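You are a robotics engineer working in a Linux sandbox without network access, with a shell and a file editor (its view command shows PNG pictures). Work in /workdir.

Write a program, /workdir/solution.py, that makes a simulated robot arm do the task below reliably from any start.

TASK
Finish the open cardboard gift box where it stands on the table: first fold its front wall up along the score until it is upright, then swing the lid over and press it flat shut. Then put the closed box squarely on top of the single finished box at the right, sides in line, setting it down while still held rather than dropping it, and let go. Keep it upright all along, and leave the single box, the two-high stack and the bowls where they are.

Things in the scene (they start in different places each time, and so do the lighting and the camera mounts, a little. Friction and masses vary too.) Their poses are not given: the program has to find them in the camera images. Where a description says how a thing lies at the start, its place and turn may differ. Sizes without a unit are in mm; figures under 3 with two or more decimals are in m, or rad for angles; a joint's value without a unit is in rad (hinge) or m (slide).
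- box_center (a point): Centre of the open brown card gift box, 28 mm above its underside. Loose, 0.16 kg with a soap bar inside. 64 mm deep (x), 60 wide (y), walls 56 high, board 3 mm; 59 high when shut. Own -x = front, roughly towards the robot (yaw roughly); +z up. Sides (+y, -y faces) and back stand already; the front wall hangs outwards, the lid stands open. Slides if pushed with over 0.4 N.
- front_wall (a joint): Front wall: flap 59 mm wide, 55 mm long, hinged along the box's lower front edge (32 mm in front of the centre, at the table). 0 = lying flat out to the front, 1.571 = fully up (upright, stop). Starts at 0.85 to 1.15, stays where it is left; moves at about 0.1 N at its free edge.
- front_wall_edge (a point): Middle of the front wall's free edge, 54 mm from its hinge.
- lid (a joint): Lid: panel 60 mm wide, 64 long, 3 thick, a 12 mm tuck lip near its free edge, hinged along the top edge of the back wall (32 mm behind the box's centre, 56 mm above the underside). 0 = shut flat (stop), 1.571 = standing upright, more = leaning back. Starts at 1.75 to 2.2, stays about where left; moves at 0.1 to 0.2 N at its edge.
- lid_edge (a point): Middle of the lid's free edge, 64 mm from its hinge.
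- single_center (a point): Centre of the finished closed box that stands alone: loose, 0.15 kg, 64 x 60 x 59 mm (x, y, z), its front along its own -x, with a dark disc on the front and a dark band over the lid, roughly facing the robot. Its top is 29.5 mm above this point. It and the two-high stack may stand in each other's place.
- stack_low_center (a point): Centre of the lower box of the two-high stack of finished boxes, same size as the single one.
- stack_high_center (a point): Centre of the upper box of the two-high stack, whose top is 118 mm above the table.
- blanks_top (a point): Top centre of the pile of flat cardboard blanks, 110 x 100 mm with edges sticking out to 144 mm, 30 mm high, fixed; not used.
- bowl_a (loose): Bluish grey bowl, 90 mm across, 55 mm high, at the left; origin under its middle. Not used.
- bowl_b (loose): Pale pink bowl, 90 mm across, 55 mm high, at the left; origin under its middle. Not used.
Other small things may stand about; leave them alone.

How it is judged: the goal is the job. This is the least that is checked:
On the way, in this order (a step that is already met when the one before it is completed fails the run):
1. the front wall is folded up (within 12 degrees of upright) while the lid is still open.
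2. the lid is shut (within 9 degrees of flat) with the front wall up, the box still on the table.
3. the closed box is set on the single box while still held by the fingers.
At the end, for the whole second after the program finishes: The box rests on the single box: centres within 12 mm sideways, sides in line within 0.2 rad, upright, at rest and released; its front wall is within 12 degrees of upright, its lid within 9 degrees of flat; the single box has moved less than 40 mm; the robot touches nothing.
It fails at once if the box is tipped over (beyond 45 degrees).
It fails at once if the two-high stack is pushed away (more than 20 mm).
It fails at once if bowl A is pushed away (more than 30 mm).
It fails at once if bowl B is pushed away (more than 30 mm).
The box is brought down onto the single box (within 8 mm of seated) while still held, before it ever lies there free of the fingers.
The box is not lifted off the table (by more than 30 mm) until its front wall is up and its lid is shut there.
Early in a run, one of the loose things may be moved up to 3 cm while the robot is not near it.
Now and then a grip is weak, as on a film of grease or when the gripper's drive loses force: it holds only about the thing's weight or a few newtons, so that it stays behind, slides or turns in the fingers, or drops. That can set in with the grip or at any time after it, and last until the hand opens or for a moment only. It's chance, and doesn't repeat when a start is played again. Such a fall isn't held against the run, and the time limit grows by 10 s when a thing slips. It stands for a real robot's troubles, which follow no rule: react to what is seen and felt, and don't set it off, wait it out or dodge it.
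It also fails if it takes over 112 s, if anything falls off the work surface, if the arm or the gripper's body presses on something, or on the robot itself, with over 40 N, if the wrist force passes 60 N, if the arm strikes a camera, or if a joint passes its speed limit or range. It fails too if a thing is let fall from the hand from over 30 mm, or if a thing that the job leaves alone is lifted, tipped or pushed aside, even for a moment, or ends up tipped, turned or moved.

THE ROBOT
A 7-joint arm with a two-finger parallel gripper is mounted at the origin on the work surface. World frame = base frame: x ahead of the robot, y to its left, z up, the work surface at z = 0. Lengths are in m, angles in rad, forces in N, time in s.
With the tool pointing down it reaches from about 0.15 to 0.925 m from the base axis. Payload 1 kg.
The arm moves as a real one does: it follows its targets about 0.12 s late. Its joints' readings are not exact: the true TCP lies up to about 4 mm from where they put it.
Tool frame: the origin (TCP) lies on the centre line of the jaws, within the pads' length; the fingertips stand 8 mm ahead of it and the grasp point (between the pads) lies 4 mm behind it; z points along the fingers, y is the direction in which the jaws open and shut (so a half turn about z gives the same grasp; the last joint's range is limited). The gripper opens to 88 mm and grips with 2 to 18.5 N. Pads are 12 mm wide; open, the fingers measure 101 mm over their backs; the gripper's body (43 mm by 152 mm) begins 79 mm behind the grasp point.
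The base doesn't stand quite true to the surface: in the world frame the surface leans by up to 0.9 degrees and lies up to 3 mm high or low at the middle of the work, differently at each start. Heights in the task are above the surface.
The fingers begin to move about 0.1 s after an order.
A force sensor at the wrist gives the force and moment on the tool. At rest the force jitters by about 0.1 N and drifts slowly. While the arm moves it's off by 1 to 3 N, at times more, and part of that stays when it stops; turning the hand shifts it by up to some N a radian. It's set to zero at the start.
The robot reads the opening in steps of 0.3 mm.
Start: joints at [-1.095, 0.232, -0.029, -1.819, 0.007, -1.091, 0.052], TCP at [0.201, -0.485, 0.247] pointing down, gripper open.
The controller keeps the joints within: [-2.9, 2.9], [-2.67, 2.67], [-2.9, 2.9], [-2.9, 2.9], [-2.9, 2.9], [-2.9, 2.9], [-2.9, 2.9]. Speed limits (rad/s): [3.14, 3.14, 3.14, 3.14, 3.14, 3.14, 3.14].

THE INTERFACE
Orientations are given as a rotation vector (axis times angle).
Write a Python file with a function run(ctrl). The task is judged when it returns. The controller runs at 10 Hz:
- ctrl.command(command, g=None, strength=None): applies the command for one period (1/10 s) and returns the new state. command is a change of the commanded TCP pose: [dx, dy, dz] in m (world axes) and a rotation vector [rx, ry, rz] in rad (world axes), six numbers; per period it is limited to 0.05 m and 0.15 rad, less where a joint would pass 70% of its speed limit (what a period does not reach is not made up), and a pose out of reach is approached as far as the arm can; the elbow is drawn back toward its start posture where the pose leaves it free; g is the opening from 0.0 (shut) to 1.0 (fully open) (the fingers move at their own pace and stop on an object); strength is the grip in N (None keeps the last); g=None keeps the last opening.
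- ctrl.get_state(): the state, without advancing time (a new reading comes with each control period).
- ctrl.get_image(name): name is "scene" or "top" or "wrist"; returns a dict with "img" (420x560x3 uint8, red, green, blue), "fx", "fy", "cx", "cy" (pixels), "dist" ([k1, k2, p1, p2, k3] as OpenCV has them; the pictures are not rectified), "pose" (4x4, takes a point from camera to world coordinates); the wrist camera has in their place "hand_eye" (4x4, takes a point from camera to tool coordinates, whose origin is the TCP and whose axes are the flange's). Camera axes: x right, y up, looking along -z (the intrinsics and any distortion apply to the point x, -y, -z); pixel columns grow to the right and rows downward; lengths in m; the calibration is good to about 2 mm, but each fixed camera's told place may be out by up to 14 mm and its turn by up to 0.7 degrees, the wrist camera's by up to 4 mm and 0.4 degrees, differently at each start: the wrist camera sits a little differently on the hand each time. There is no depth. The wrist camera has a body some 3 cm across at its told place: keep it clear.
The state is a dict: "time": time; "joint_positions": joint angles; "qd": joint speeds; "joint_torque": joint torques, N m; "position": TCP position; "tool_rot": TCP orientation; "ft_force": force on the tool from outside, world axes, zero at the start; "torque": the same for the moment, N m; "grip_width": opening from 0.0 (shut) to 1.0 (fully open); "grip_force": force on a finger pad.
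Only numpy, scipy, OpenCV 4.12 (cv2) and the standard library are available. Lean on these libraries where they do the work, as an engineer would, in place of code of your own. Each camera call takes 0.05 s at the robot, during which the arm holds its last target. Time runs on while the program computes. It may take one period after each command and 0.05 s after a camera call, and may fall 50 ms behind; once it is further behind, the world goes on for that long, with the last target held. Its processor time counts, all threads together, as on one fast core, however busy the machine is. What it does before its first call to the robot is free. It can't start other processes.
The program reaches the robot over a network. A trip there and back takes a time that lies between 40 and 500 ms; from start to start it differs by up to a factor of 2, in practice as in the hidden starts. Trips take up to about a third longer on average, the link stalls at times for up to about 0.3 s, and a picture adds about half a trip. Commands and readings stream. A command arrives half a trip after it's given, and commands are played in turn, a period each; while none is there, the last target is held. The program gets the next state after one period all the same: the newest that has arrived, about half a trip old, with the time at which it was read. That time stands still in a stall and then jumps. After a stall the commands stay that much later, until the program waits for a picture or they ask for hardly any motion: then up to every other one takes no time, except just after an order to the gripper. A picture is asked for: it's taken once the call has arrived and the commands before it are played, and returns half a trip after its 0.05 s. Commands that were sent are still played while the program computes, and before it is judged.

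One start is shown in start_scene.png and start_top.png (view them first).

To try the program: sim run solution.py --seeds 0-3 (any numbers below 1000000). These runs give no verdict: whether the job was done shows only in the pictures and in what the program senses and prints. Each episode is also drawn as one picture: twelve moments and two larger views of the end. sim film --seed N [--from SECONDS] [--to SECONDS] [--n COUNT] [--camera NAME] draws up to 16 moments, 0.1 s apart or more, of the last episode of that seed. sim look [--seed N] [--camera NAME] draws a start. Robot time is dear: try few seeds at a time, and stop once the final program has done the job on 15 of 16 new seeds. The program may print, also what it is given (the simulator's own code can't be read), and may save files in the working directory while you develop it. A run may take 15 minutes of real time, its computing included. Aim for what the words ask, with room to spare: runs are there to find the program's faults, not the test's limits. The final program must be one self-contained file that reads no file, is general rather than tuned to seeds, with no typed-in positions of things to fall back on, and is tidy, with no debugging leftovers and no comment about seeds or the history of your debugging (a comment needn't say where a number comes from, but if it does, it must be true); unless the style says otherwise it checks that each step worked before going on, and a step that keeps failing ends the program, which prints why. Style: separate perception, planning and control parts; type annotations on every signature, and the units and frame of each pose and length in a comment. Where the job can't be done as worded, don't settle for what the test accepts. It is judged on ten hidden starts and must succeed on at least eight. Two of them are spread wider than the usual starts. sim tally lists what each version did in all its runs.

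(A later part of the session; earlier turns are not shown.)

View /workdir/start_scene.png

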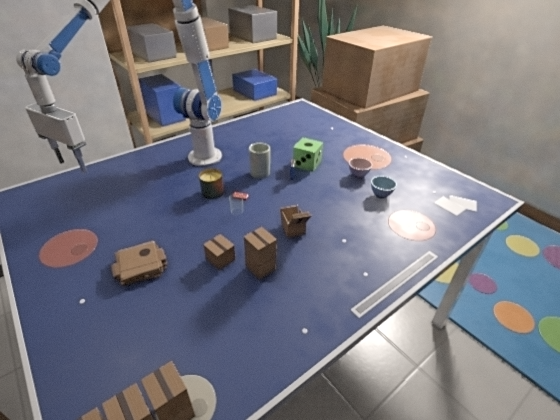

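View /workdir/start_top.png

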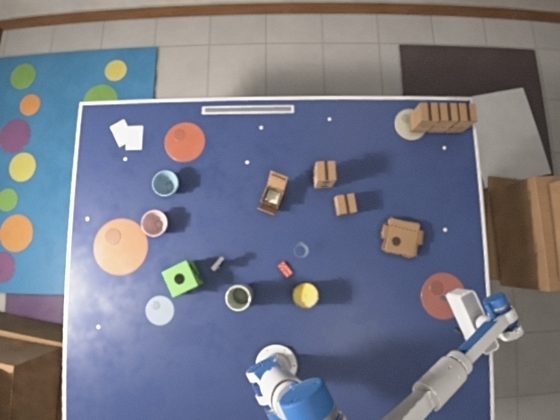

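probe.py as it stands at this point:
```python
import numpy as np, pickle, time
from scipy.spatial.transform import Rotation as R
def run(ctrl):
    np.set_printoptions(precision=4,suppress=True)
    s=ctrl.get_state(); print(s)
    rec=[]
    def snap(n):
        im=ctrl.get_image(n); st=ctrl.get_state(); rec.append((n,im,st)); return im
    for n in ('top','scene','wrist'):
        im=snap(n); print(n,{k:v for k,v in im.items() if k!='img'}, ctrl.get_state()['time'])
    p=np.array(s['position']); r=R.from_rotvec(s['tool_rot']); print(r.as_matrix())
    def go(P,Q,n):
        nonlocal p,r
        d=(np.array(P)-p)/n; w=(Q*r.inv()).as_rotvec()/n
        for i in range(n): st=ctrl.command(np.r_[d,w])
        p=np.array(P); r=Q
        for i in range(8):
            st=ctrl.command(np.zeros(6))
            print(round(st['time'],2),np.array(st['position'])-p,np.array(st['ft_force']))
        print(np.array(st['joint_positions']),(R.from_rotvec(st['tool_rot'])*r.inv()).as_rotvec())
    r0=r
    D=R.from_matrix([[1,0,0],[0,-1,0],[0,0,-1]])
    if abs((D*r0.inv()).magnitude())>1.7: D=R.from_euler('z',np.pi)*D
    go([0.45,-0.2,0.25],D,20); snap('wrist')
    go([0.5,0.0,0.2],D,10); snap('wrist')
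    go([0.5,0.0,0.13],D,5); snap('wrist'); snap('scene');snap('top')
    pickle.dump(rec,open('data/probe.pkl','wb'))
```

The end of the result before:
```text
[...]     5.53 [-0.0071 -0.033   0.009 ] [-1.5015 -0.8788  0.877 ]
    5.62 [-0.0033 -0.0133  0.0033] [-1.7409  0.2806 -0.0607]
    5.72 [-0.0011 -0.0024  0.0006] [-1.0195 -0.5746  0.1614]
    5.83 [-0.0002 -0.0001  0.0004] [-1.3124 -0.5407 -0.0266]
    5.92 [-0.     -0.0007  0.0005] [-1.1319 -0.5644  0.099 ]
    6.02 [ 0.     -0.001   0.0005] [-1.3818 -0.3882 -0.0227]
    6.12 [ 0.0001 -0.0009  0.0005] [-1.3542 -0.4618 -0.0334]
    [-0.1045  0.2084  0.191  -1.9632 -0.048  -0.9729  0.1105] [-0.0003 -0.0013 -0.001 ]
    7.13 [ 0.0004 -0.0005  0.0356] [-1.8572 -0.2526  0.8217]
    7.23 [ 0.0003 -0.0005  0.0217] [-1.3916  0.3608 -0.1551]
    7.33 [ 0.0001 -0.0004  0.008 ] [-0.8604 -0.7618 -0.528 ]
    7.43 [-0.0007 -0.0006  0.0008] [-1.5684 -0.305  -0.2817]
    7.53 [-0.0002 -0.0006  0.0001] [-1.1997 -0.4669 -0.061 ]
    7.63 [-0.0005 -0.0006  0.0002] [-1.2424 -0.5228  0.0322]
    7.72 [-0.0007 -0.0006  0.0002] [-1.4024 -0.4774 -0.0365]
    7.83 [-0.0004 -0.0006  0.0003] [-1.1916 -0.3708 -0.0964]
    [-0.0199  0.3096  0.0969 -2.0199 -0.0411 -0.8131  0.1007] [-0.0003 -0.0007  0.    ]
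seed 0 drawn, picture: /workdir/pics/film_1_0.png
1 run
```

```bash
cd /workdir; python3 -c "
import cv2,numpy as np,pickle
r=pickle.load(open('data/probe.pkl','rb'))
im=[x[1]['img'][...,::-1] for x in r[3:7]]
print(r[5][2]['tool_rot'])
cv2.imwrite('m1.png',cv2.resize(np.vstack([np.hstack(im[:2]),np.hstack(im[2:])]),None,fx=1.6,fy=1.6,interpolation=cv2.INTER_CUBIC))
"
```

View /workdir/m1.png

View /workdir/pics/film_1_0.png

```text
[3.14138756e+00 1.52899475e-05 1.77815176e-03]
```

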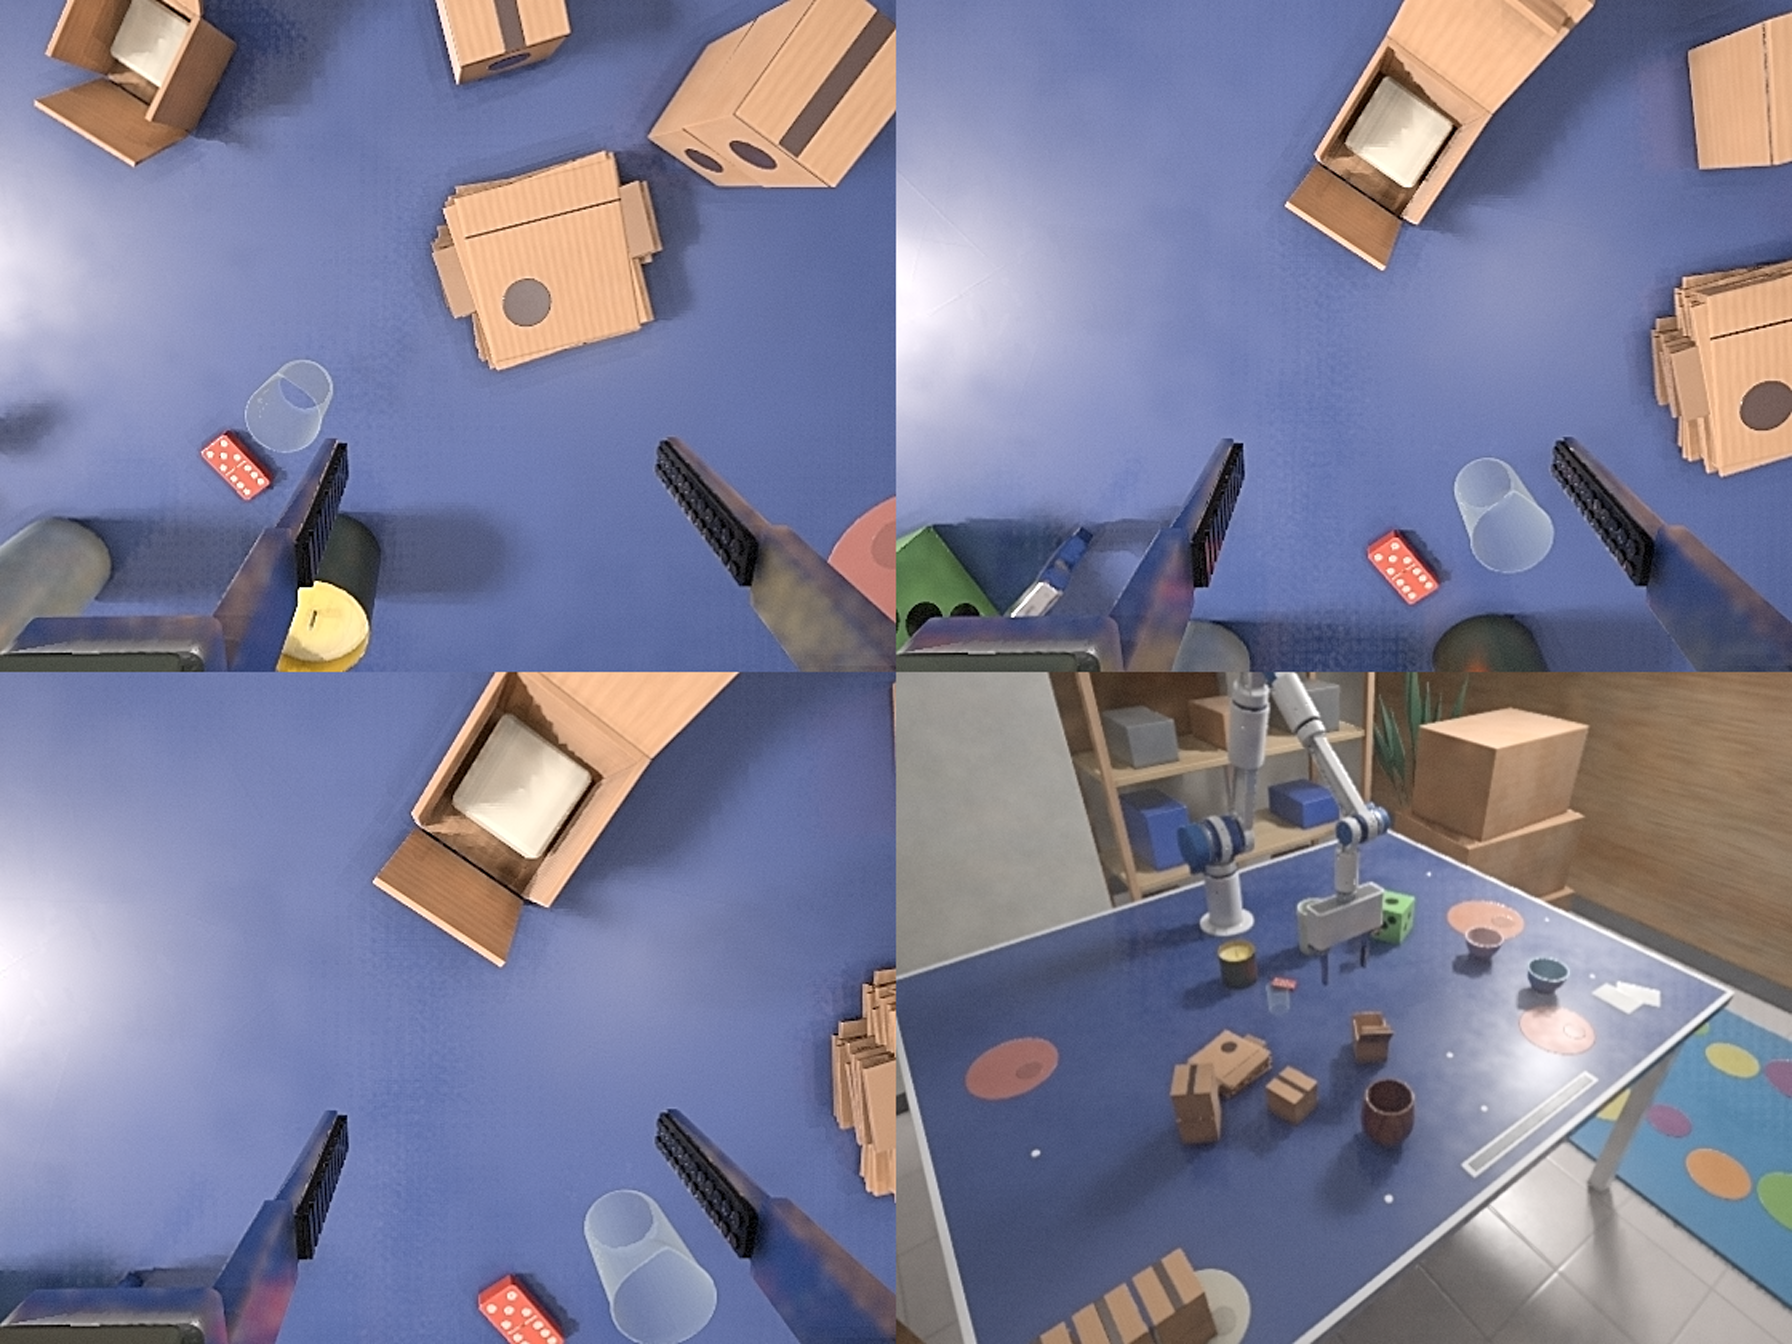

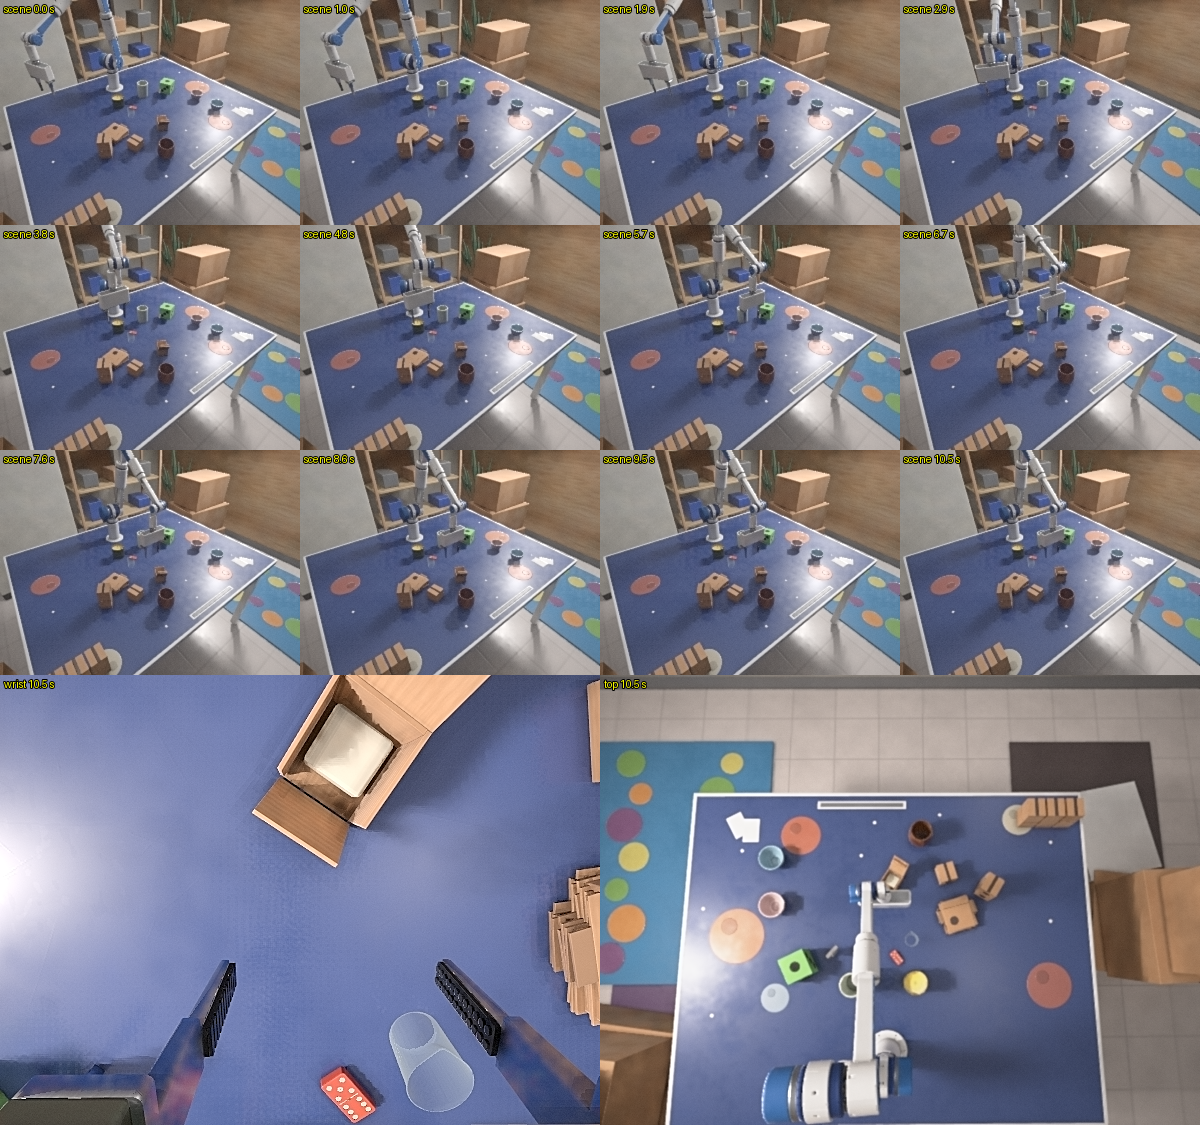

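```bash
cd /workdir; cat > probe.py <<'E'
import numpy as np, pickle, os
def run(ctrl):
    rec=[]
    for n in ('top','scene','wrist'):
        im=ctrl.get_image(n); rec.append((n,im,ctrl.get_state()))
    print(np.round(im['hand_eye'][:3,3],4), round(im['fx'],1), rec[-1][2]['time'])
    k=len([f for f in os.listdir('data') if f.startswith('st_')])
    pickle.dump(rec,open('data/st_%08d.pkl'%(int(rec[0][1]['img'].sum())%10**8),'wb'))
E
sim run probe.py --seeds 1-12 | grep -v peaks; ls data
```

```text
seed 1: ran (2.83 s)
  printed:
    [ 0.0723 -0.0144 -0.1392] 348.1 1.3667
seed 2: ran (2.85 s)
  printed:
    [ 0.0723 -0.0144 -0.1392] 348.1 1.4
seed 3: ran (2.54 s)
  printed:
    [ 0.0723 -0.0144 -0.1392] 348.1 1.125
seed 4: ran (2.58 s)
  printed:
    [ 0.0723 -0.0144 -0.1392] 348.1 1.1583
seed 5: ran (2.33 s)
  printed:
    [ 0.0723 -0.0144 -0.1392] 348.1 0.925
seed 6: ran (2.63 s)
  printed:
    [ 0.0723 -0.0144 -0.1392] 348.1 1.2083
seed 7: ran (2.96 s)
  printed:
    [ 0.0723 -0.0144 -0.1392] 348.1 1.4917
seed 8: ran (2.58 s)
  printed:
    [ 0.0723 -0.0144 -0.1392] 348.1 1.1583
seed 9: ran (2.66 s)
  printed:
    [ 0.0723 -0.0144 -0.1392] 348.1 1.225
seed 10: ran (2.68 s)
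  printed:
    [ 0.0723 -0.0144 -0.1392] 348.1 1.2417
seed 11: ran (2.79 s)
  printed:
    [ 0.0723 -0.0144 -0.1392] 348.1 1.35
seed 12: ran (2.79 s)
  printed:
    [ 0.0723 -0.0144 -0.1392] 348.1 1.3417
12 run
probe.pkl
st_81603110.pkl
st_83000019.pkl
st_83512250.pkl
st_83995396.pkl
st_84439955.pkl
st_84828508.pkl
st_86895504.pkl
st_87183995.pkl
st_87640385.pkl
st_87842598.pkl
st_88746575.pkl
st_89236421.pkl
```

```bash
cd /workdir; i=1; for f in $(ls -tr data/st_*); do mv $f data/s$i.pkl; i=$((i+1)); done; cp data/probe.pkl data/s0.pkl; python3 -c "
import cv2,numpy as np,pickle
R=[pickle.load(open(f'data/s{i}.pkl','rb')) for i in range(1,13)]
def grid(im,n): return np.vstack([np.hstack(im[i:i+n]) for i in range(0,len(im),n)])
cv2.imwrite('m1.png',cv2.resize(grid([r[0][1]['img'][90:320,120:460,::-1] for r in R],4),None,fx=1.4,fy=1.4))
cv2.imwrite('m2.png',grid([r[2][1]['img'][220:,:,::-1] for r in R],3))
"
```

View /workdir/m1.png

View /workdir/m2.png

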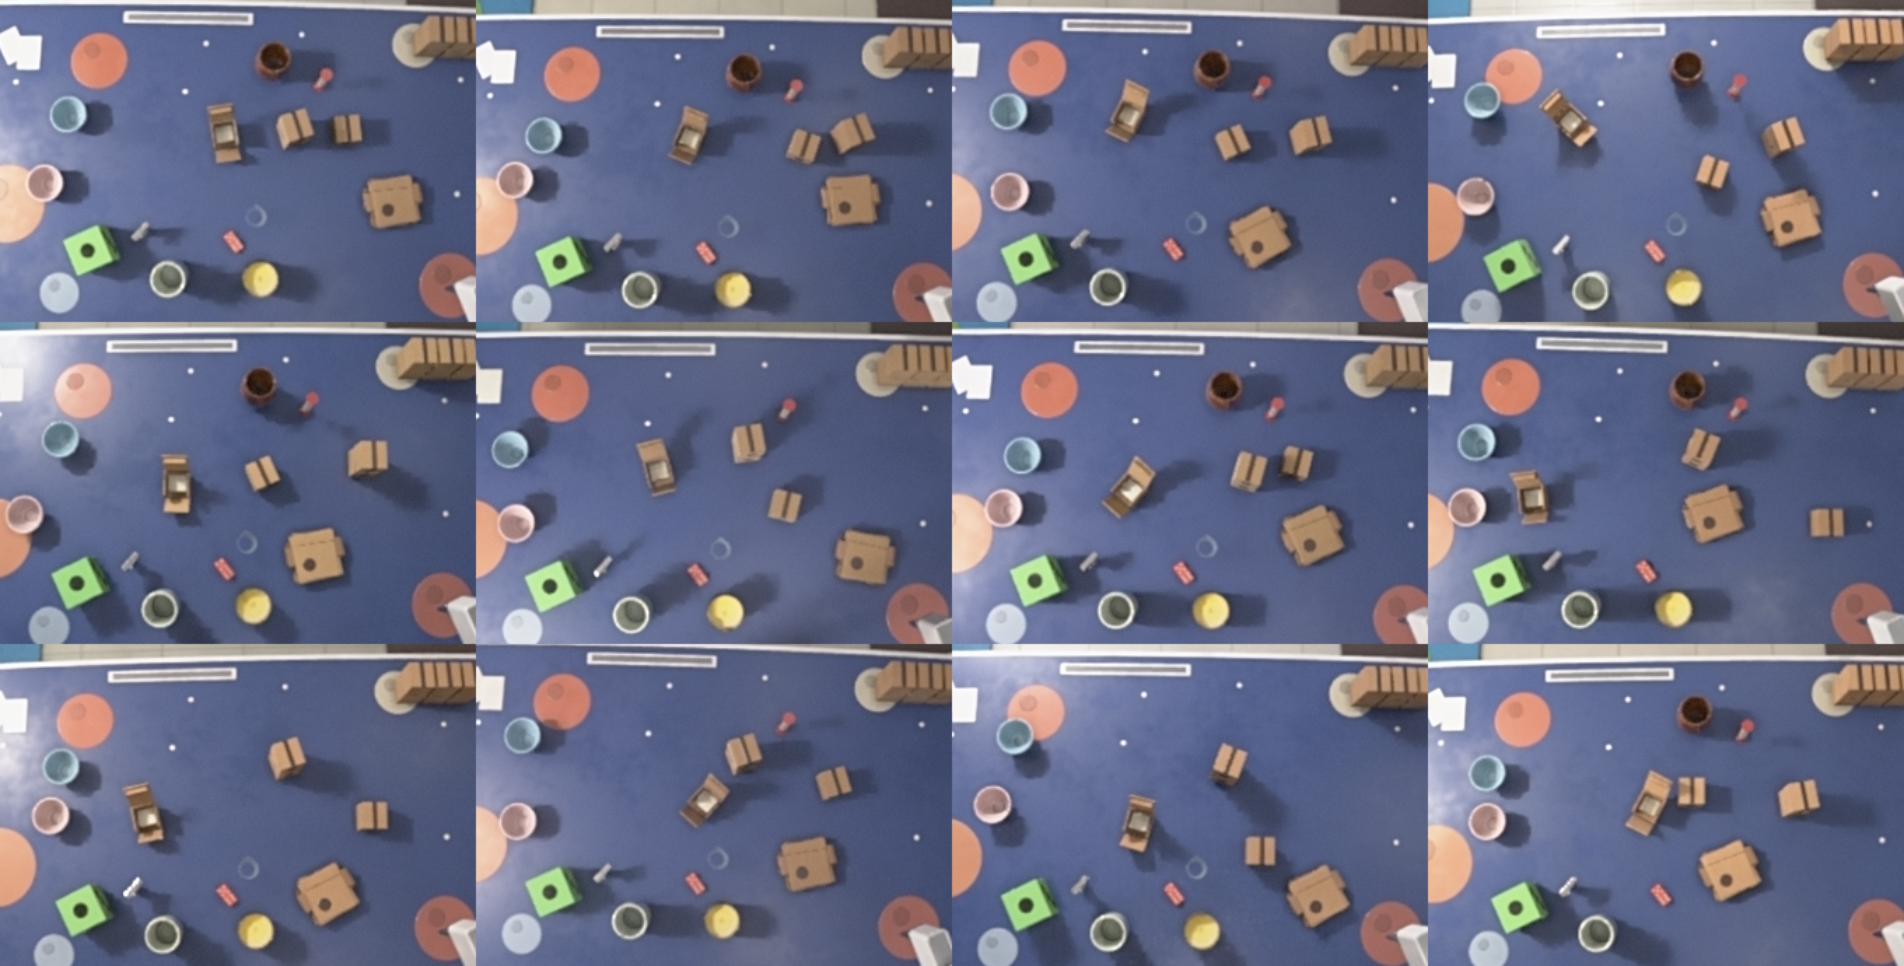

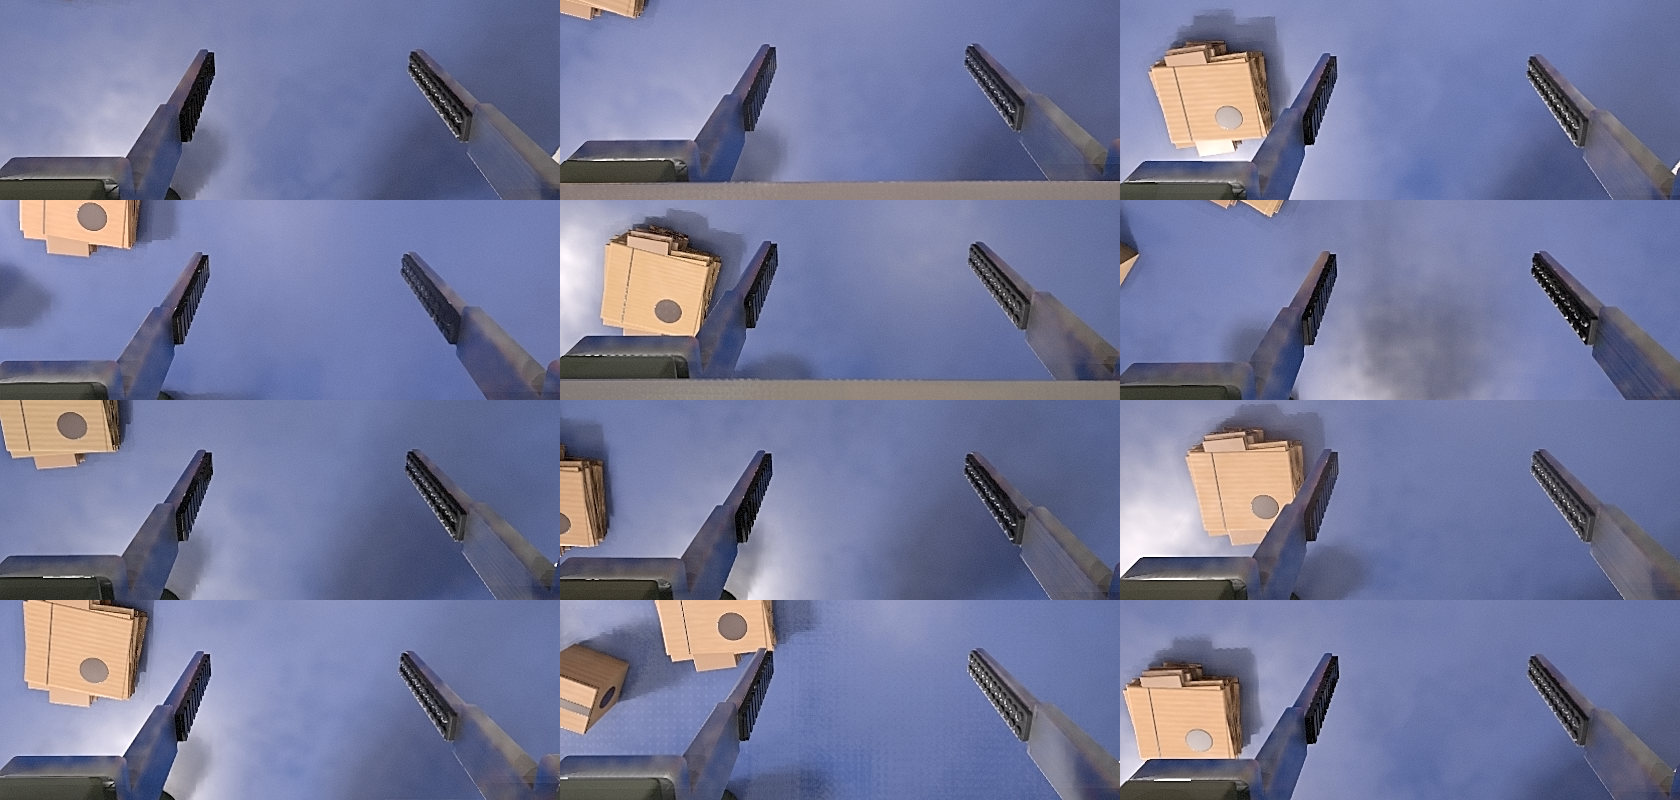

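```bash
cd /workdir; mkdir -p src; cat > src/a_head.py <<'E'
"""Fold up and shut a cardboard gift box, then set it on the single finished box.

Lengths are in m, angles in rad, forces in N and times in s throughout.
Frames:
  world  the robot's base frame.
  tool   origin at the TCP, z along the fingers, y along the jaws' travel.
  box    origin under the middle of a box, -x to its front, z up.
A pose is a 4x4 matrix that takes points from the frame of a thing to the world.
"""
from __future__ import annotations

from dataclasses import dataclass, replace
from itertools import product
from typing import Any, Iterable, Sequence

import cv2
import numpy as np
from scipy.ndimage import map_coordinates
from scipy.optimize import least_squares
from scipy.spatial.transform import Rotation

Array = np.ndarray
cv2.setNumThreads(1)


class TaskError(RuntimeError):
    """A step kept failing; the message says why."""


# ======================================================================================
# Geometry of the boxes and of the hand
# ======================================================================================

HALF_DEPTH, HALF_WIDTH = 0.032, 0.030   # m, box x and y
WALL_HEIGHT, BOX_HEIGHT = 0.056, 0.059  # m, box z: open and shut
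BOARD = 0.003                           # m, thickness of the card
FLAP_LENGTH, LID_LENGTH = 0.055, 0.064  # m, from the hinge
FLAP_HINGE = (-HALF_DEPTH, 0.0, 0.0015)      # m, box frame
LID_HINGE = (HALF_DEPTH, 0.0, WALL_HEIGHT)   # m, box frame
UPRIGHT = np.pi / 2                     # rad, of either hinge

MAX_OPENING = 0.088      # m, tool y
TIP_AHEAD = 0.008        # m, tool z of the fingertips
FINGER_HALF_WIDTH = 0.006  # m, tool x
FINGER_THICKNESS = 0.0065  # m, tool y, at the pad

X, Y, Z, YAW, ROLL, PITCH, WALL, LID = range(8)  # entries of Box.q
CORNER_BITS = np.array(list(product((0, 1), repeat=3)))


def make_pose(position: Sequence[float], rotation: Rotation) -> Array:
    """4x4 pose from a position (m) and a rotation, both in the parent frame."""
    pose = np.eye(4)
    pose[:3, :3], pose[:3, 3] = rotation.as_matrix(), position
    return pose


def transform(pose: Array, points: Any) -> Array:
    """Points (..., 3; m) taken from the pose's own frame to its parent frame."""
    return np.asarray(points) @ pose[:3, :3].T + pose[:3, 3]


def block(low: Sequence[float], high: Sequence[float]) -> Array:
    """The 8 corners (m) of an axis-aligned block, in the frame of its bounds."""
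    return np.where(CORNER_BITS, high, low)


def swing(points: Any, hinge: Sequence[float], angle: float) -> Array:
    """Points (m, box frame) of a panel that lies along -x from its hinge, with the panel
    raised by angle (rad). The points are given relative to the hinge."""
    c, s = np.cos(angle), np.sin(angle)
    return np.asarray(points) @ np.array([[c, 0, -s], [0, 1, 0], [s, 0, c]]) + hinge


def wrap(angle: float) -> float:
    """The same angle within +-pi (rad)."""
    return float((angle + np.pi) % (2 * np.pi) - np.pi)


# Corners in m: the shell in the box frame, the panels relative to their hinges.
SHELL = np.array([
    block((-HALF_DEPTH, -HALF_WIDTH, 0), (HALF_DEPTH, HALF_WIDTH, BOARD)),
    block((HALF_DEPTH - BOARD, -HALF_WIDTH, 0), (HALF_DEPTH, HALF_WIDTH, WALL_HEIGHT)),
    block((-HALF_DEPTH, -HALF_WIDTH, 0), (HALF_DEPTH, BOARD - HALF_WIDTH, WALL_HEIGHT)),
    block((-HALF_DEPTH, HALF_WIDTH - BOARD, 0), (HALF_DEPTH, HALF_WIDTH, WALL_HEIGHT))])
FLAP = block((-FLAP_LENGTH, -0.0295, -BOARD / 2), (0, 0.0295, BOARD / 2))
LID_PANEL = block((-LID_LENGTH, -HALF_WIDTH, 0), (0, HALF_WIDTH, BOARD))


@dataclass(frozen=True)
class Box:
    """The gift box, the single box or the stack (kind "gift", "single" or "stack")."""
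    kind: str
    q: Array  # x, y, z (m, world), yaw, roll, pitch (rad, world), front wall and lid (rad)

    @property
    def pose(self) -> Array:
        """Box frame to world."""
        return make_pose(self.q[:3], Rotation.from_euler("ZXY", self.q[YAW:WALL]))

    @property
    def height(self) -> float:
        """Height when shut (m)."""
        return 2 * BOX_HEIGHT if self.kind == "stack" else BOX_HEIGHT

    def blocks(self) -> Array:
        """Corners (n, 8, 3; m, world) of the blocks it is made of."""
        if self.kind == "gift":
            local = [*SHELL, swing(FLAP, FLAP_HINGE, self.q[WALL]),
                     swing(LID_PANEL, LID_HINGE, self.q[LID])]
        else:
            local = [block((-HALF_DEPTH, -HALF_WIDTH, 0), (HALF_DEPTH, HALF_WIDTH, self.height))]
        return transform(self.pose, local)

    def with_values(self, entries: Sequence[int], values: Any) -> Box:
        """A copy with these entries of q set (m or rad, as in q)."""
        q = self.q.copy()
        q[list(entries)] = values
        return replace(self, q=q)


def finger_blocks(opening: float) -> Array:
    """Corners (n, 8, 3; m, tool frame) of blocks round the fingers at this opening (m)."""
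    inner = opening / 2
    one = np.array([
        block((-FINGER_HALF_WIDTH, inner, -0.030),
              (FINGER_HALF_WIDTH, inner + FINGER_THICKNESS, TIP_AHEAD)),
        block((-0.010, inner, -0.083), (0.010, inner + 0.016, -0.028))])
    return np.concatenate([one, one * (1, -1, 1)])


E
cat > src/b_perc.py <<'E'
# ======================================================================================
# Perception: box models are matched to the outline of the card against the table
# ======================================================================================

SEARCH_YAWS = np.radians(np.arange(-70, 71, 7))  # rad, world: fronts roughly face the robot
START_WALL, START_LID = 1.0, 1.97                # rad, middle of the stated ranges
REACH = (0.15, 0.925)                            # m, from the base axis
# Standard deviations of a guess, per entry of Box.q (m and rad).
ON_TABLE = np.array([0.03, 0.03, 0.01, 0.3, 0.004, 0.004, 0.5, 0.5])
IN_HAND = np.array([0.01, 0.01, 0.02, 0.1, 0.03, 0.2, 0.01, 0.01])


class View:
    """One picture with its calibration."""

    def __init__(self, shot: dict[str, Any], camera_pose: Array,
                 hidden: Array | None = None) -> None:
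        """camera_pose: camera to world. hidden: blocks (m, world) that stand in the way."""
        self.pose = camera_pose @ np.diag([1.0, -1.0, -1.0, 1.0])  # OpenCV camera to world
        self.inverse = np.linalg.inv(self.pose)
        self.matrix = np.array([[shot["fx"], 0, shot["cx"]], [0, shot["fy"], shot["cy"]], [0, 0, 1]])
        self.dist = np.asarray(shot["dist"], float)
        self.hidden = np.empty((0, 8, 3)) if hidden is None else hidden
        red, green, blue = cv2.split(cv2.GaussianBlur(shot["img"].astype(np.float32), (0, 0), 0.7))
        self.grey = (red + green + blue) / 3
        self.warmth = red - blue  # high on card, low on the table and in its glare
        warm = np.clip((self.warmth / (red + blue + 20) + 0.03) / 0.12, 0, 1)
        hue = (green - blue) / np.maximum(self.warmth, 1)  # 0 for red, 1 for yellow
        off_hue = np.clip((np.abs(hue - 0.45) - 0.2) / 0.1, 0, 1) * np.clip(self.warmth / 30 - 1, 0, 1)
        self.card = warm * (1 - off_hue)  # 1 where the colour is that of card, else 0

    def project(self, points: Array) -> Array:
        """Pixels (..., 2) of points (..., 3; m, world)."""
        local = transform(self.inverse, points).reshape(-1, 3)
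        local[:, 2] = np.maximum(local[:, 2], 0.01)
        pixels, _ = cv2.projectPoints(local, np.zeros(3), np.zeros(3), self.matrix, self.dist)
        return pixels.reshape(*points.shape[:-1], 2)

    def on_plane(self, pixel: Array, height: float) -> Array:
        """The point (m, world) seen at a pixel on the level plane z = height (m, world)."""
        ideal = cv2.undistortPoints(np.reshape(pixel, (1, 1, 2)).astype(float), self.matrix, self.dist)
        ray = self.pose[:3, :3] @ np.append(ideal.ravel(), 1.0)
        return self.pose[:3, 3] + ray * (height - self.pose[2, 3]) / ray[2]

    def contains(self, pixels: Array, margin: float = 0.0) -> Array:
        """Which pixels lie at least margin (pixels) inside the picture."""
        size = np.array(self.card.shape[::-1])
        return np.all((pixels >= margin) & (pixels <= size - 1 - margin), axis=-1)

    def scale(self, point: Array) -> float:
        """Pixels per m at a point (m, world)."""
        return float(self.matrix[0, 0] / max(transform(self.inverse, point)[2], 0.01))


def sample(image: Array, pixels: Array) -> Array:
    """Bilinear values of a one-channel image at pixels (..., 2)."""
    return map_coordinates(image, [pixels[..., 1], pixels[..., 0]], order=1, mode="nearest")


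def paint(shape: Sequence[int], corner_pixels: Array) -> Array:
    """Mask of the blocks whose corners lie at corner_pixels (n, 8, 2)."""
    mask = np.zeros(shape, np.uint8)
    for corners in corner_pixels:
        hull = cv2.convexHull(np.round(16 * np.clip(corners, -5000, 5000)).astype(np.int32))
        cv2.fillConvexPoly(mask, hull, 1, shift=4)
    return mask


def slide(box: Box, view: View, radius: float) -> tuple[float, Box]:
    """Slide the box's silhouette up to radius (m) over the picture. Returns the best match
    (share of card inside less that in a rim outside) and the box moved there."""
    middle = box.q[:3] + (0, 0, box.height / 2)
    zoom = min(1.0, 500 / view.scale(middle))
    rim = max(2, round(0.008 * view.scale(middle) * zoom))
    shift = max(1, round(radius * view.scale(middle) * zoom))
    corners = view.project(box.blocks()) * zoom
    low = np.floor(corners.min(axis=(0, 1))) - rim - 1
    size = (np.ceil(corners.max(axis=(0, 1))) + rim + 2 - low).astype(int)
    inside = paint(size[::-1], corners - low)
    outside = cv2.dilate(inside, cv2.getStructuringElement(cv2.MORPH_ELLIPSE, (2 * rim + 1,) * 2)) - inside
    template = (inside / inside.sum() - outside / outside.sum()).astype(np.float32)
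    crop = np.hstack([zoom * np.eye(2), (shift - low)[:, None]])
    window = cv2.warpAffine(view.card, crop, tuple(int(n) for n in size + 2 * shift))
    _, match, _, place = cv2.minMaxLoc(cv2.matchTemplate(window, template, cv2.TM_CCORR))
    moved = view.on_plane(view.project(middle) + (np.array(place) - shift) / zoom, middle[2])
    return match, box.with_values((X, Y), moved[:2])


def search(box: Box, view: View, radius: float, yaws: Iterable[float]) -> tuple[float, Box]:
    """The best slide() within radius (m) over these yaws (rad, world)."""
    return max((slide(box.with_values([YAW], yaw), view, radius) for yaw in yaws),
               key=lambda result: result[0])


def band_contrast(box: Box, view: View) -> float:
    """How much darker (0 to 1) a shut box's top is along its x axis than to either side."""
    along = np.linspace(-0.022, 0.022, 12)  # m, box x

    def brightness(y: float) -> float:
        points = transform(box.pose, [(x, y, box.height) for x in along])
        return float(sample(view.grey, view.project(points)).mean())

    return max(1 - brightness(y) / max(min(brightness(y - 0.014), brightness(y + 0.014)), 1.0)
               for y in np.linspace(-0.006, 0.006, 5))


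def survey(top: View, side: View) -> dict[str, Box]:
    """Rough places of the three boxes, from the two fixed cameras."""
    mask = cv2.morphologyEx((top.card > 0.5).astype(np.uint8), cv2.MORPH_CLOSE, np.ones((3, 3), np.uint8))
    density = cv2.GaussianBlur(mask.astype(np.float32), (0, 0), 5)
    peaks = (density == cv2.dilate(density, np.ones((9, 9), np.uint8))) & (density > 0.5)
    found: dict[str, list[tuple[float, Box]]] = {"gift": [], "single": [], "stack": []}
    for pixel in cv2.connectedComponentsWithStats(peaks.astype(np.uint8))[3][1:]:
        x, y, _ = top.on_plane(pixel, BOX_HEIGHT)
        if not (x > 0 and REACH[0] < np.hypot(x, y) < REACH[1]):
            continue
        for kind, options in found.items():
            guess = Box(kind, np.array([x, y, 0, 0, 0, 0, START_WALL, START_LID]))
            match, box = search(guess, top, 0.03, SEARCH_YAWS)
            if match < 0.4:
                continue
            match += slide(box, side, 0.04)[0]
            if kind != "gift":
                match += min(band_contrast(box, top), 0.25)
            options.append((match, box))

    def apart(trio: Sequence[tuple[float, Box]]) -> bool:
        places = [box.q[:2] for _, box in trio]
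        return all(np.linalg.norm(places[i] - places[i - 1]) > 0.055 for i in range(3))

    trios = [trio for trio in product(*found.values()) if apart(trio)]
    if not trios:
        raise TaskError("the fixed cameras do not show the open box, the single box and the stack")
    return {box.kind: box for _, box in max(trios, key=lambda trio: sum(match for match, _ in trio))}


@dataclass(frozen=True)
class Outline:
    """Points on a box's silhouette in one view."""
    weights: Array  # (n, corners): each point as a blend of two block corners
    normals: Array  # (n, 2): outward, in the picture

    def pixels(self, box: Box, view: View) -> Array:
        """Where the points lie (n, 2; pixels) for this state of the box."""
        return self.weights @ view.project(box.blocks()).reshape(-1, 2)


def trace_outline(box: Box, view: View, others: Sequence[Box]) -> Outline:
    """The parts of the silhouette that are in the picture and clear of fingers and other boxes."""
    corners = view.project(box.blocks())
    flat = corners.reshape(-1, 2)
    weights, normals, sides = [], [], []
    for index, own in enumerate(corners):
        start = cv2.convexHull(own.astype(np.float32), returnPoints=False).ravel() + 8 * index
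        end = np.roll(start, -1)
        edges = flat[end] - flat[start]
        lengths = np.maximum(np.linalg.norm(edges, axis=1), 1e-6)
        outward = edges[:, ::-1] * (1, -1) / lengths[:, None]
        sides.append((outward, np.sum(outward * flat[start], axis=1)))
        for a, b, length, normal in zip(start, end, lengths, outward):
            share = np.arange(2.5, min(length, 1000) - 2, 4.0) / length
            blend = np.zeros((len(share), len(flat)))
            blend[:, a], blend[:, b] = 1 - share, share
            weights.append(blend)
            normals.append(np.tile(normal, (len(share), 1)))
    weights, normals = np.concatenate(weights), np.concatenate(normals)
    pixels = weights @ flat
    keep = view.contains(pixels, 4)
    for outward, offset in sides:
        keep &= np.any((pixels + 0.1 * normals) @ outward.T > offset, axis=1)
    in_the_way = np.concatenate([view.hidden, *(other.blocks() for other in others)])
    if len(in_the_way):
        mask = cv2.dilate(paint(view.card.shape, view.project(in_the_way)), np.ones((9, 9), np.uint8))
        keep &= sample(mask, pixels) == 0
    return Outline(weights[keep], normals[keep])


def find_edges(view: View, pixels: Array, normals: Array, reach: float) -> tuple[Array, Array]:
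    """For each pixel, the offset along its normal (pixels, within reach) at which card gives
    way to something else, and whether there is such an edge."""
    steps = np.arange(-reach - 2.5, reach + 2.75, 0.5)
    rays = pixels[:, None] + steps[:, None] * normals[:, None]
    warmth, card = sample(view.warmth, rays), sample(view.card, rays)
    fall = warmth[:, 3:-7] - warmth[:, 7:-3]
    strength = fall * (1.2 - card[:, 10:])
    best = np.argmax(strength, axis=1)
    near = np.abs(np.arange(fall.shape[1]) - best[:, None]) <= 3
    peak = fall[np.arange(len(best)), best]
    weight = near * np.maximum(fall - 0.6 * peak[:, None], 0) + 1e-9 * near
    return weight @ steps[5:-5] / weight.sum(axis=1), peak > 10


@dataclass(frozen=True)
class Fit:
    """A box fitted to pictures."""
    box: Box
    support: float  # share of the outline's points that lie on an edge
    points: int     # number of outline points in view

    @property
    def good(self) -> bool:
        """Whether the fit can be acted on."""
        return self.support > 0.65 and self.points > 40


def refine(guess: Box, views: Sequence[View], others: Sequence[Box], spread: Array) -> Fit:
    """Pull the box's outline onto the edges in all views. spread: how far the guess is
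    trusted, per entry of Box.q (m and rad)."""
    free = list(range(8 if guess.kind == "gift" else WALL))
    box = guess
    for reach in (14, 10, 6, 3, 3):  # pixels
        matches = []
        for view in views:
            outline = trace_outline(box, view, others)
            pixels = outline.pixels(box, view)
            offset, seen = find_edges(view, pixels, outline.normals, reach)
            matches.append((view, outline, seen, np.sum(pixels * outline.normals, axis=1) + offset))

        def misses(trial: Box) -> Array:
            return np.concatenate([
                (np.sum(outline.pixels(trial, view) * outline.normals, axis=1) - edge)[seen]
                for view, outline, seen, edge in matches])

        def residuals(values: Array) -> Array:
            softness = reach / 4  # pixels; larger misses count as outliers
            miss = misses(guess.with_values(free, values))
            robust = np.sign(miss) * softness * np.sqrt(np.log1p((miss / softness) ** 2))
            return np.concatenate([robust, (values - guess.q[free]) / spread[free]])

        solution = least_squares(residuals, box.q[free], x_scale=spread[free], method="lm",
                                 ftol=1e-3, max_nfev=80)
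        box = guess.with_values(free, solution.x)
    points = sum(len(seen) for _, _, seen, _ in matches)
    return Fit(box, float(np.sum(np.abs(misses(box)) < 1.8)) / max(points, 1), points)


E
cat > t1.py <<'E'
import pickle,time,sys,numpy as np,cv2
exec(open('src/a_head.py').read()+open('src/b_perc.py').read())
np.set_printoptions(precision=3,suppress=True)
out=[];out2=[]
for i in range(13):
    r=pickle.load(open(f'data/s{i}.pkl','rb'))
    t=time.process_time()
    top=View(r[0][1],r[0][1]['pose']); side=View(r[1][1],r[1][1]['pose'])
    b=survey(top,side); print(i,round(time.process_time()-t,2),[(k,v.q[[0,1,3]],round(search(v,top,.003,[v.q[3]])[0],2),round(slide(v,side,.04)[0],2),round(band_contrast(v,top),2)) for k,v in b.items()])
    im=cv2.resize(r[0][1]['img'][...,::-1],None,fx=2,fy=2)
    for (k,v),c in zip(b.items(),[(0,255,0),(0,0,255),(255,255,0)]):
        for p in trace_outline(v,top,[]).pixels(v,top): cv2.circle(im,tuple(int(x) for x in p*2+.5),1,c,-1)
    out.append(im[240:560,360:900]); out2.append(cv2.resize(top.card*255,None,fx=2,fy=2)[160:640,200:960])
def grid(im,n): return np.vstack([np.hstack(im[i:i+n]) for i in range(0,len(im),n)])
cv2.imwrite('m1.png',grid(out[1:],3));cv2.imwrite('m2.png',grid(out2[:4],2))
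E
python3 t1.py
```

View /workdir/m1.png

View /workdir/m2.png

```text
0 3.23 [('gift', array([ 0.608, -0.001, -0.611]), 0.76, 0.75, -0.34), ('single', array([ 0.632, -0.214, -1.222]), 0.81, 0.84, -0.0), ('stack', array([ 0.572, -0.36 , -0.489]), 0.8, 0.65, 0.48)]
1 2.49 [('gift', array([ 0.579, -0.014,  0.244]), 0.83, 0.75, -0.08), ('single', array([ 0.604, -0.319,  0.122]), 0.85, 0.83, 0.35), ('stack', array([ 0.597, -0.185,  0.367]), 0.86, 0.83, 0.42)]
2 2.86 [('gift', array([ 0.593,  0.013, -0.367]), 0.83, 0.61, -0.11), ('single', array([ 0.574, -0.269,  1.222]), 0.85, 0.82, 0.01), ('stack', array([ 0.599, -0.38 ,  0.367]), 0.85, 0.66, 0.37)]
3 2.91 [('gift', array([ 0.665,  0.089, -0.489]), 0.86, 0.8, -0.21), ('single', array([ 0.599, -0.175, -1.222]), 0.85, 0.82, 0.0), ('stack', array([ 0.612, -0.363,  0.244]), 0.88, 0.86, 0.45)]
4 3.26 [('gift', array([0.631, 0.188, 0.733]), 0.83, 0.81, -0.12), ('single', array([ 0.5  , -0.157,  1.222]), 0.83, 0.87, 0.01), ('stack', array([ 0.578, -0.33 ,  0.367]), 0.86, 0.78, 0.49)]
5 2.93 [('gift', array([0.519, 0.079, 0.   ]), 0.82, 0.75, -0.19), ('single', array([ 0.548, -0.129,  0.367]), 0.86, 0.89, 0.47), ('stack', array([ 0.574, -0.381,  0.   ]), 0.85, 0.91, 0.42)]
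6 2.39 [('gift', array([0.572, 0.061, 0.367]), 0.8, 0.49, -0.14), ('single', array([ 0.489, -0.25 , -0.244]), 0.86, 0.83, 0.38), ('stack', array([ 0.634, -0.155,  0.244]), 0.83, 0.77, 0.4)]
7 3.22 [('gift', array([ 0.517,  0.1  , -0.733]), 0.74, 0.59, -0.51), ('single', array([ 0.594, -0.304,  1.222]), 0.86, 0.83, -0.03), ('stack', array([ 0.562, -0.183,  1.222]), 0.84, 0.82, 0.0)]
8 2.48 [('gift', array([0.489, 0.242, 0.122]), 0.83, 0.55, -0.15), ('single', array([ 0.447, -0.487,  0.122]), 0.8, 0.8, 0.4), ('stack', array([ 0.618, -0.163,  1.222]), 0.85, 0.69, 0.0)]
9 2.64 [('gift', array([0.536, 0.168, 0.244]), 0.74, 0.74, -0.18), ('single', array([ 0.516, -0.394,  0.   ]), 0.8, 0.87, 0.43), ('stack', array([ 0.661, -0.181,  0.244]), 0.87, 0.88, 0.47)]
10 2.32 [('gift', array([ 0.52 , -0.048, -0.733]), 0.79, 0.48, -0.29), ('single', array([ 0.576, -0.369,  0.367]), 0.86, 0.79, 0.39), ('stack', array([ 0.64 , -0.138, -1.222]), 0.85, 0.74, 0.0)]
11 3.38 [('gift', array([ 0.484,  0.066, -0.244]), 0.84, 0.76, -0.01), ('single', array([ 0.421, -0.231,  0.   ]), 0.85, 0.88, 0.47), ('stack', array([ 0.632, -0.153, -0.244]), 0.84, 0.84, 0.41)]
12 2.7 [('gift', array([ 0.517, -0.004, -0.489]), 0.73, 0.76, -0.13), ('single', array([ 0.558, -0.113,  0.   ]), 0.79, 0.8, 0.42), ('stack', array([ 0.536, -0.37 ,  0.122]), 0.84, 0.91, 0.49)]
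[ WARN:0@40.513] global loadsave.cpp:1063 imwrite_ Unsupported depth image for selected encoder is fallbacked to CV_8U.
```

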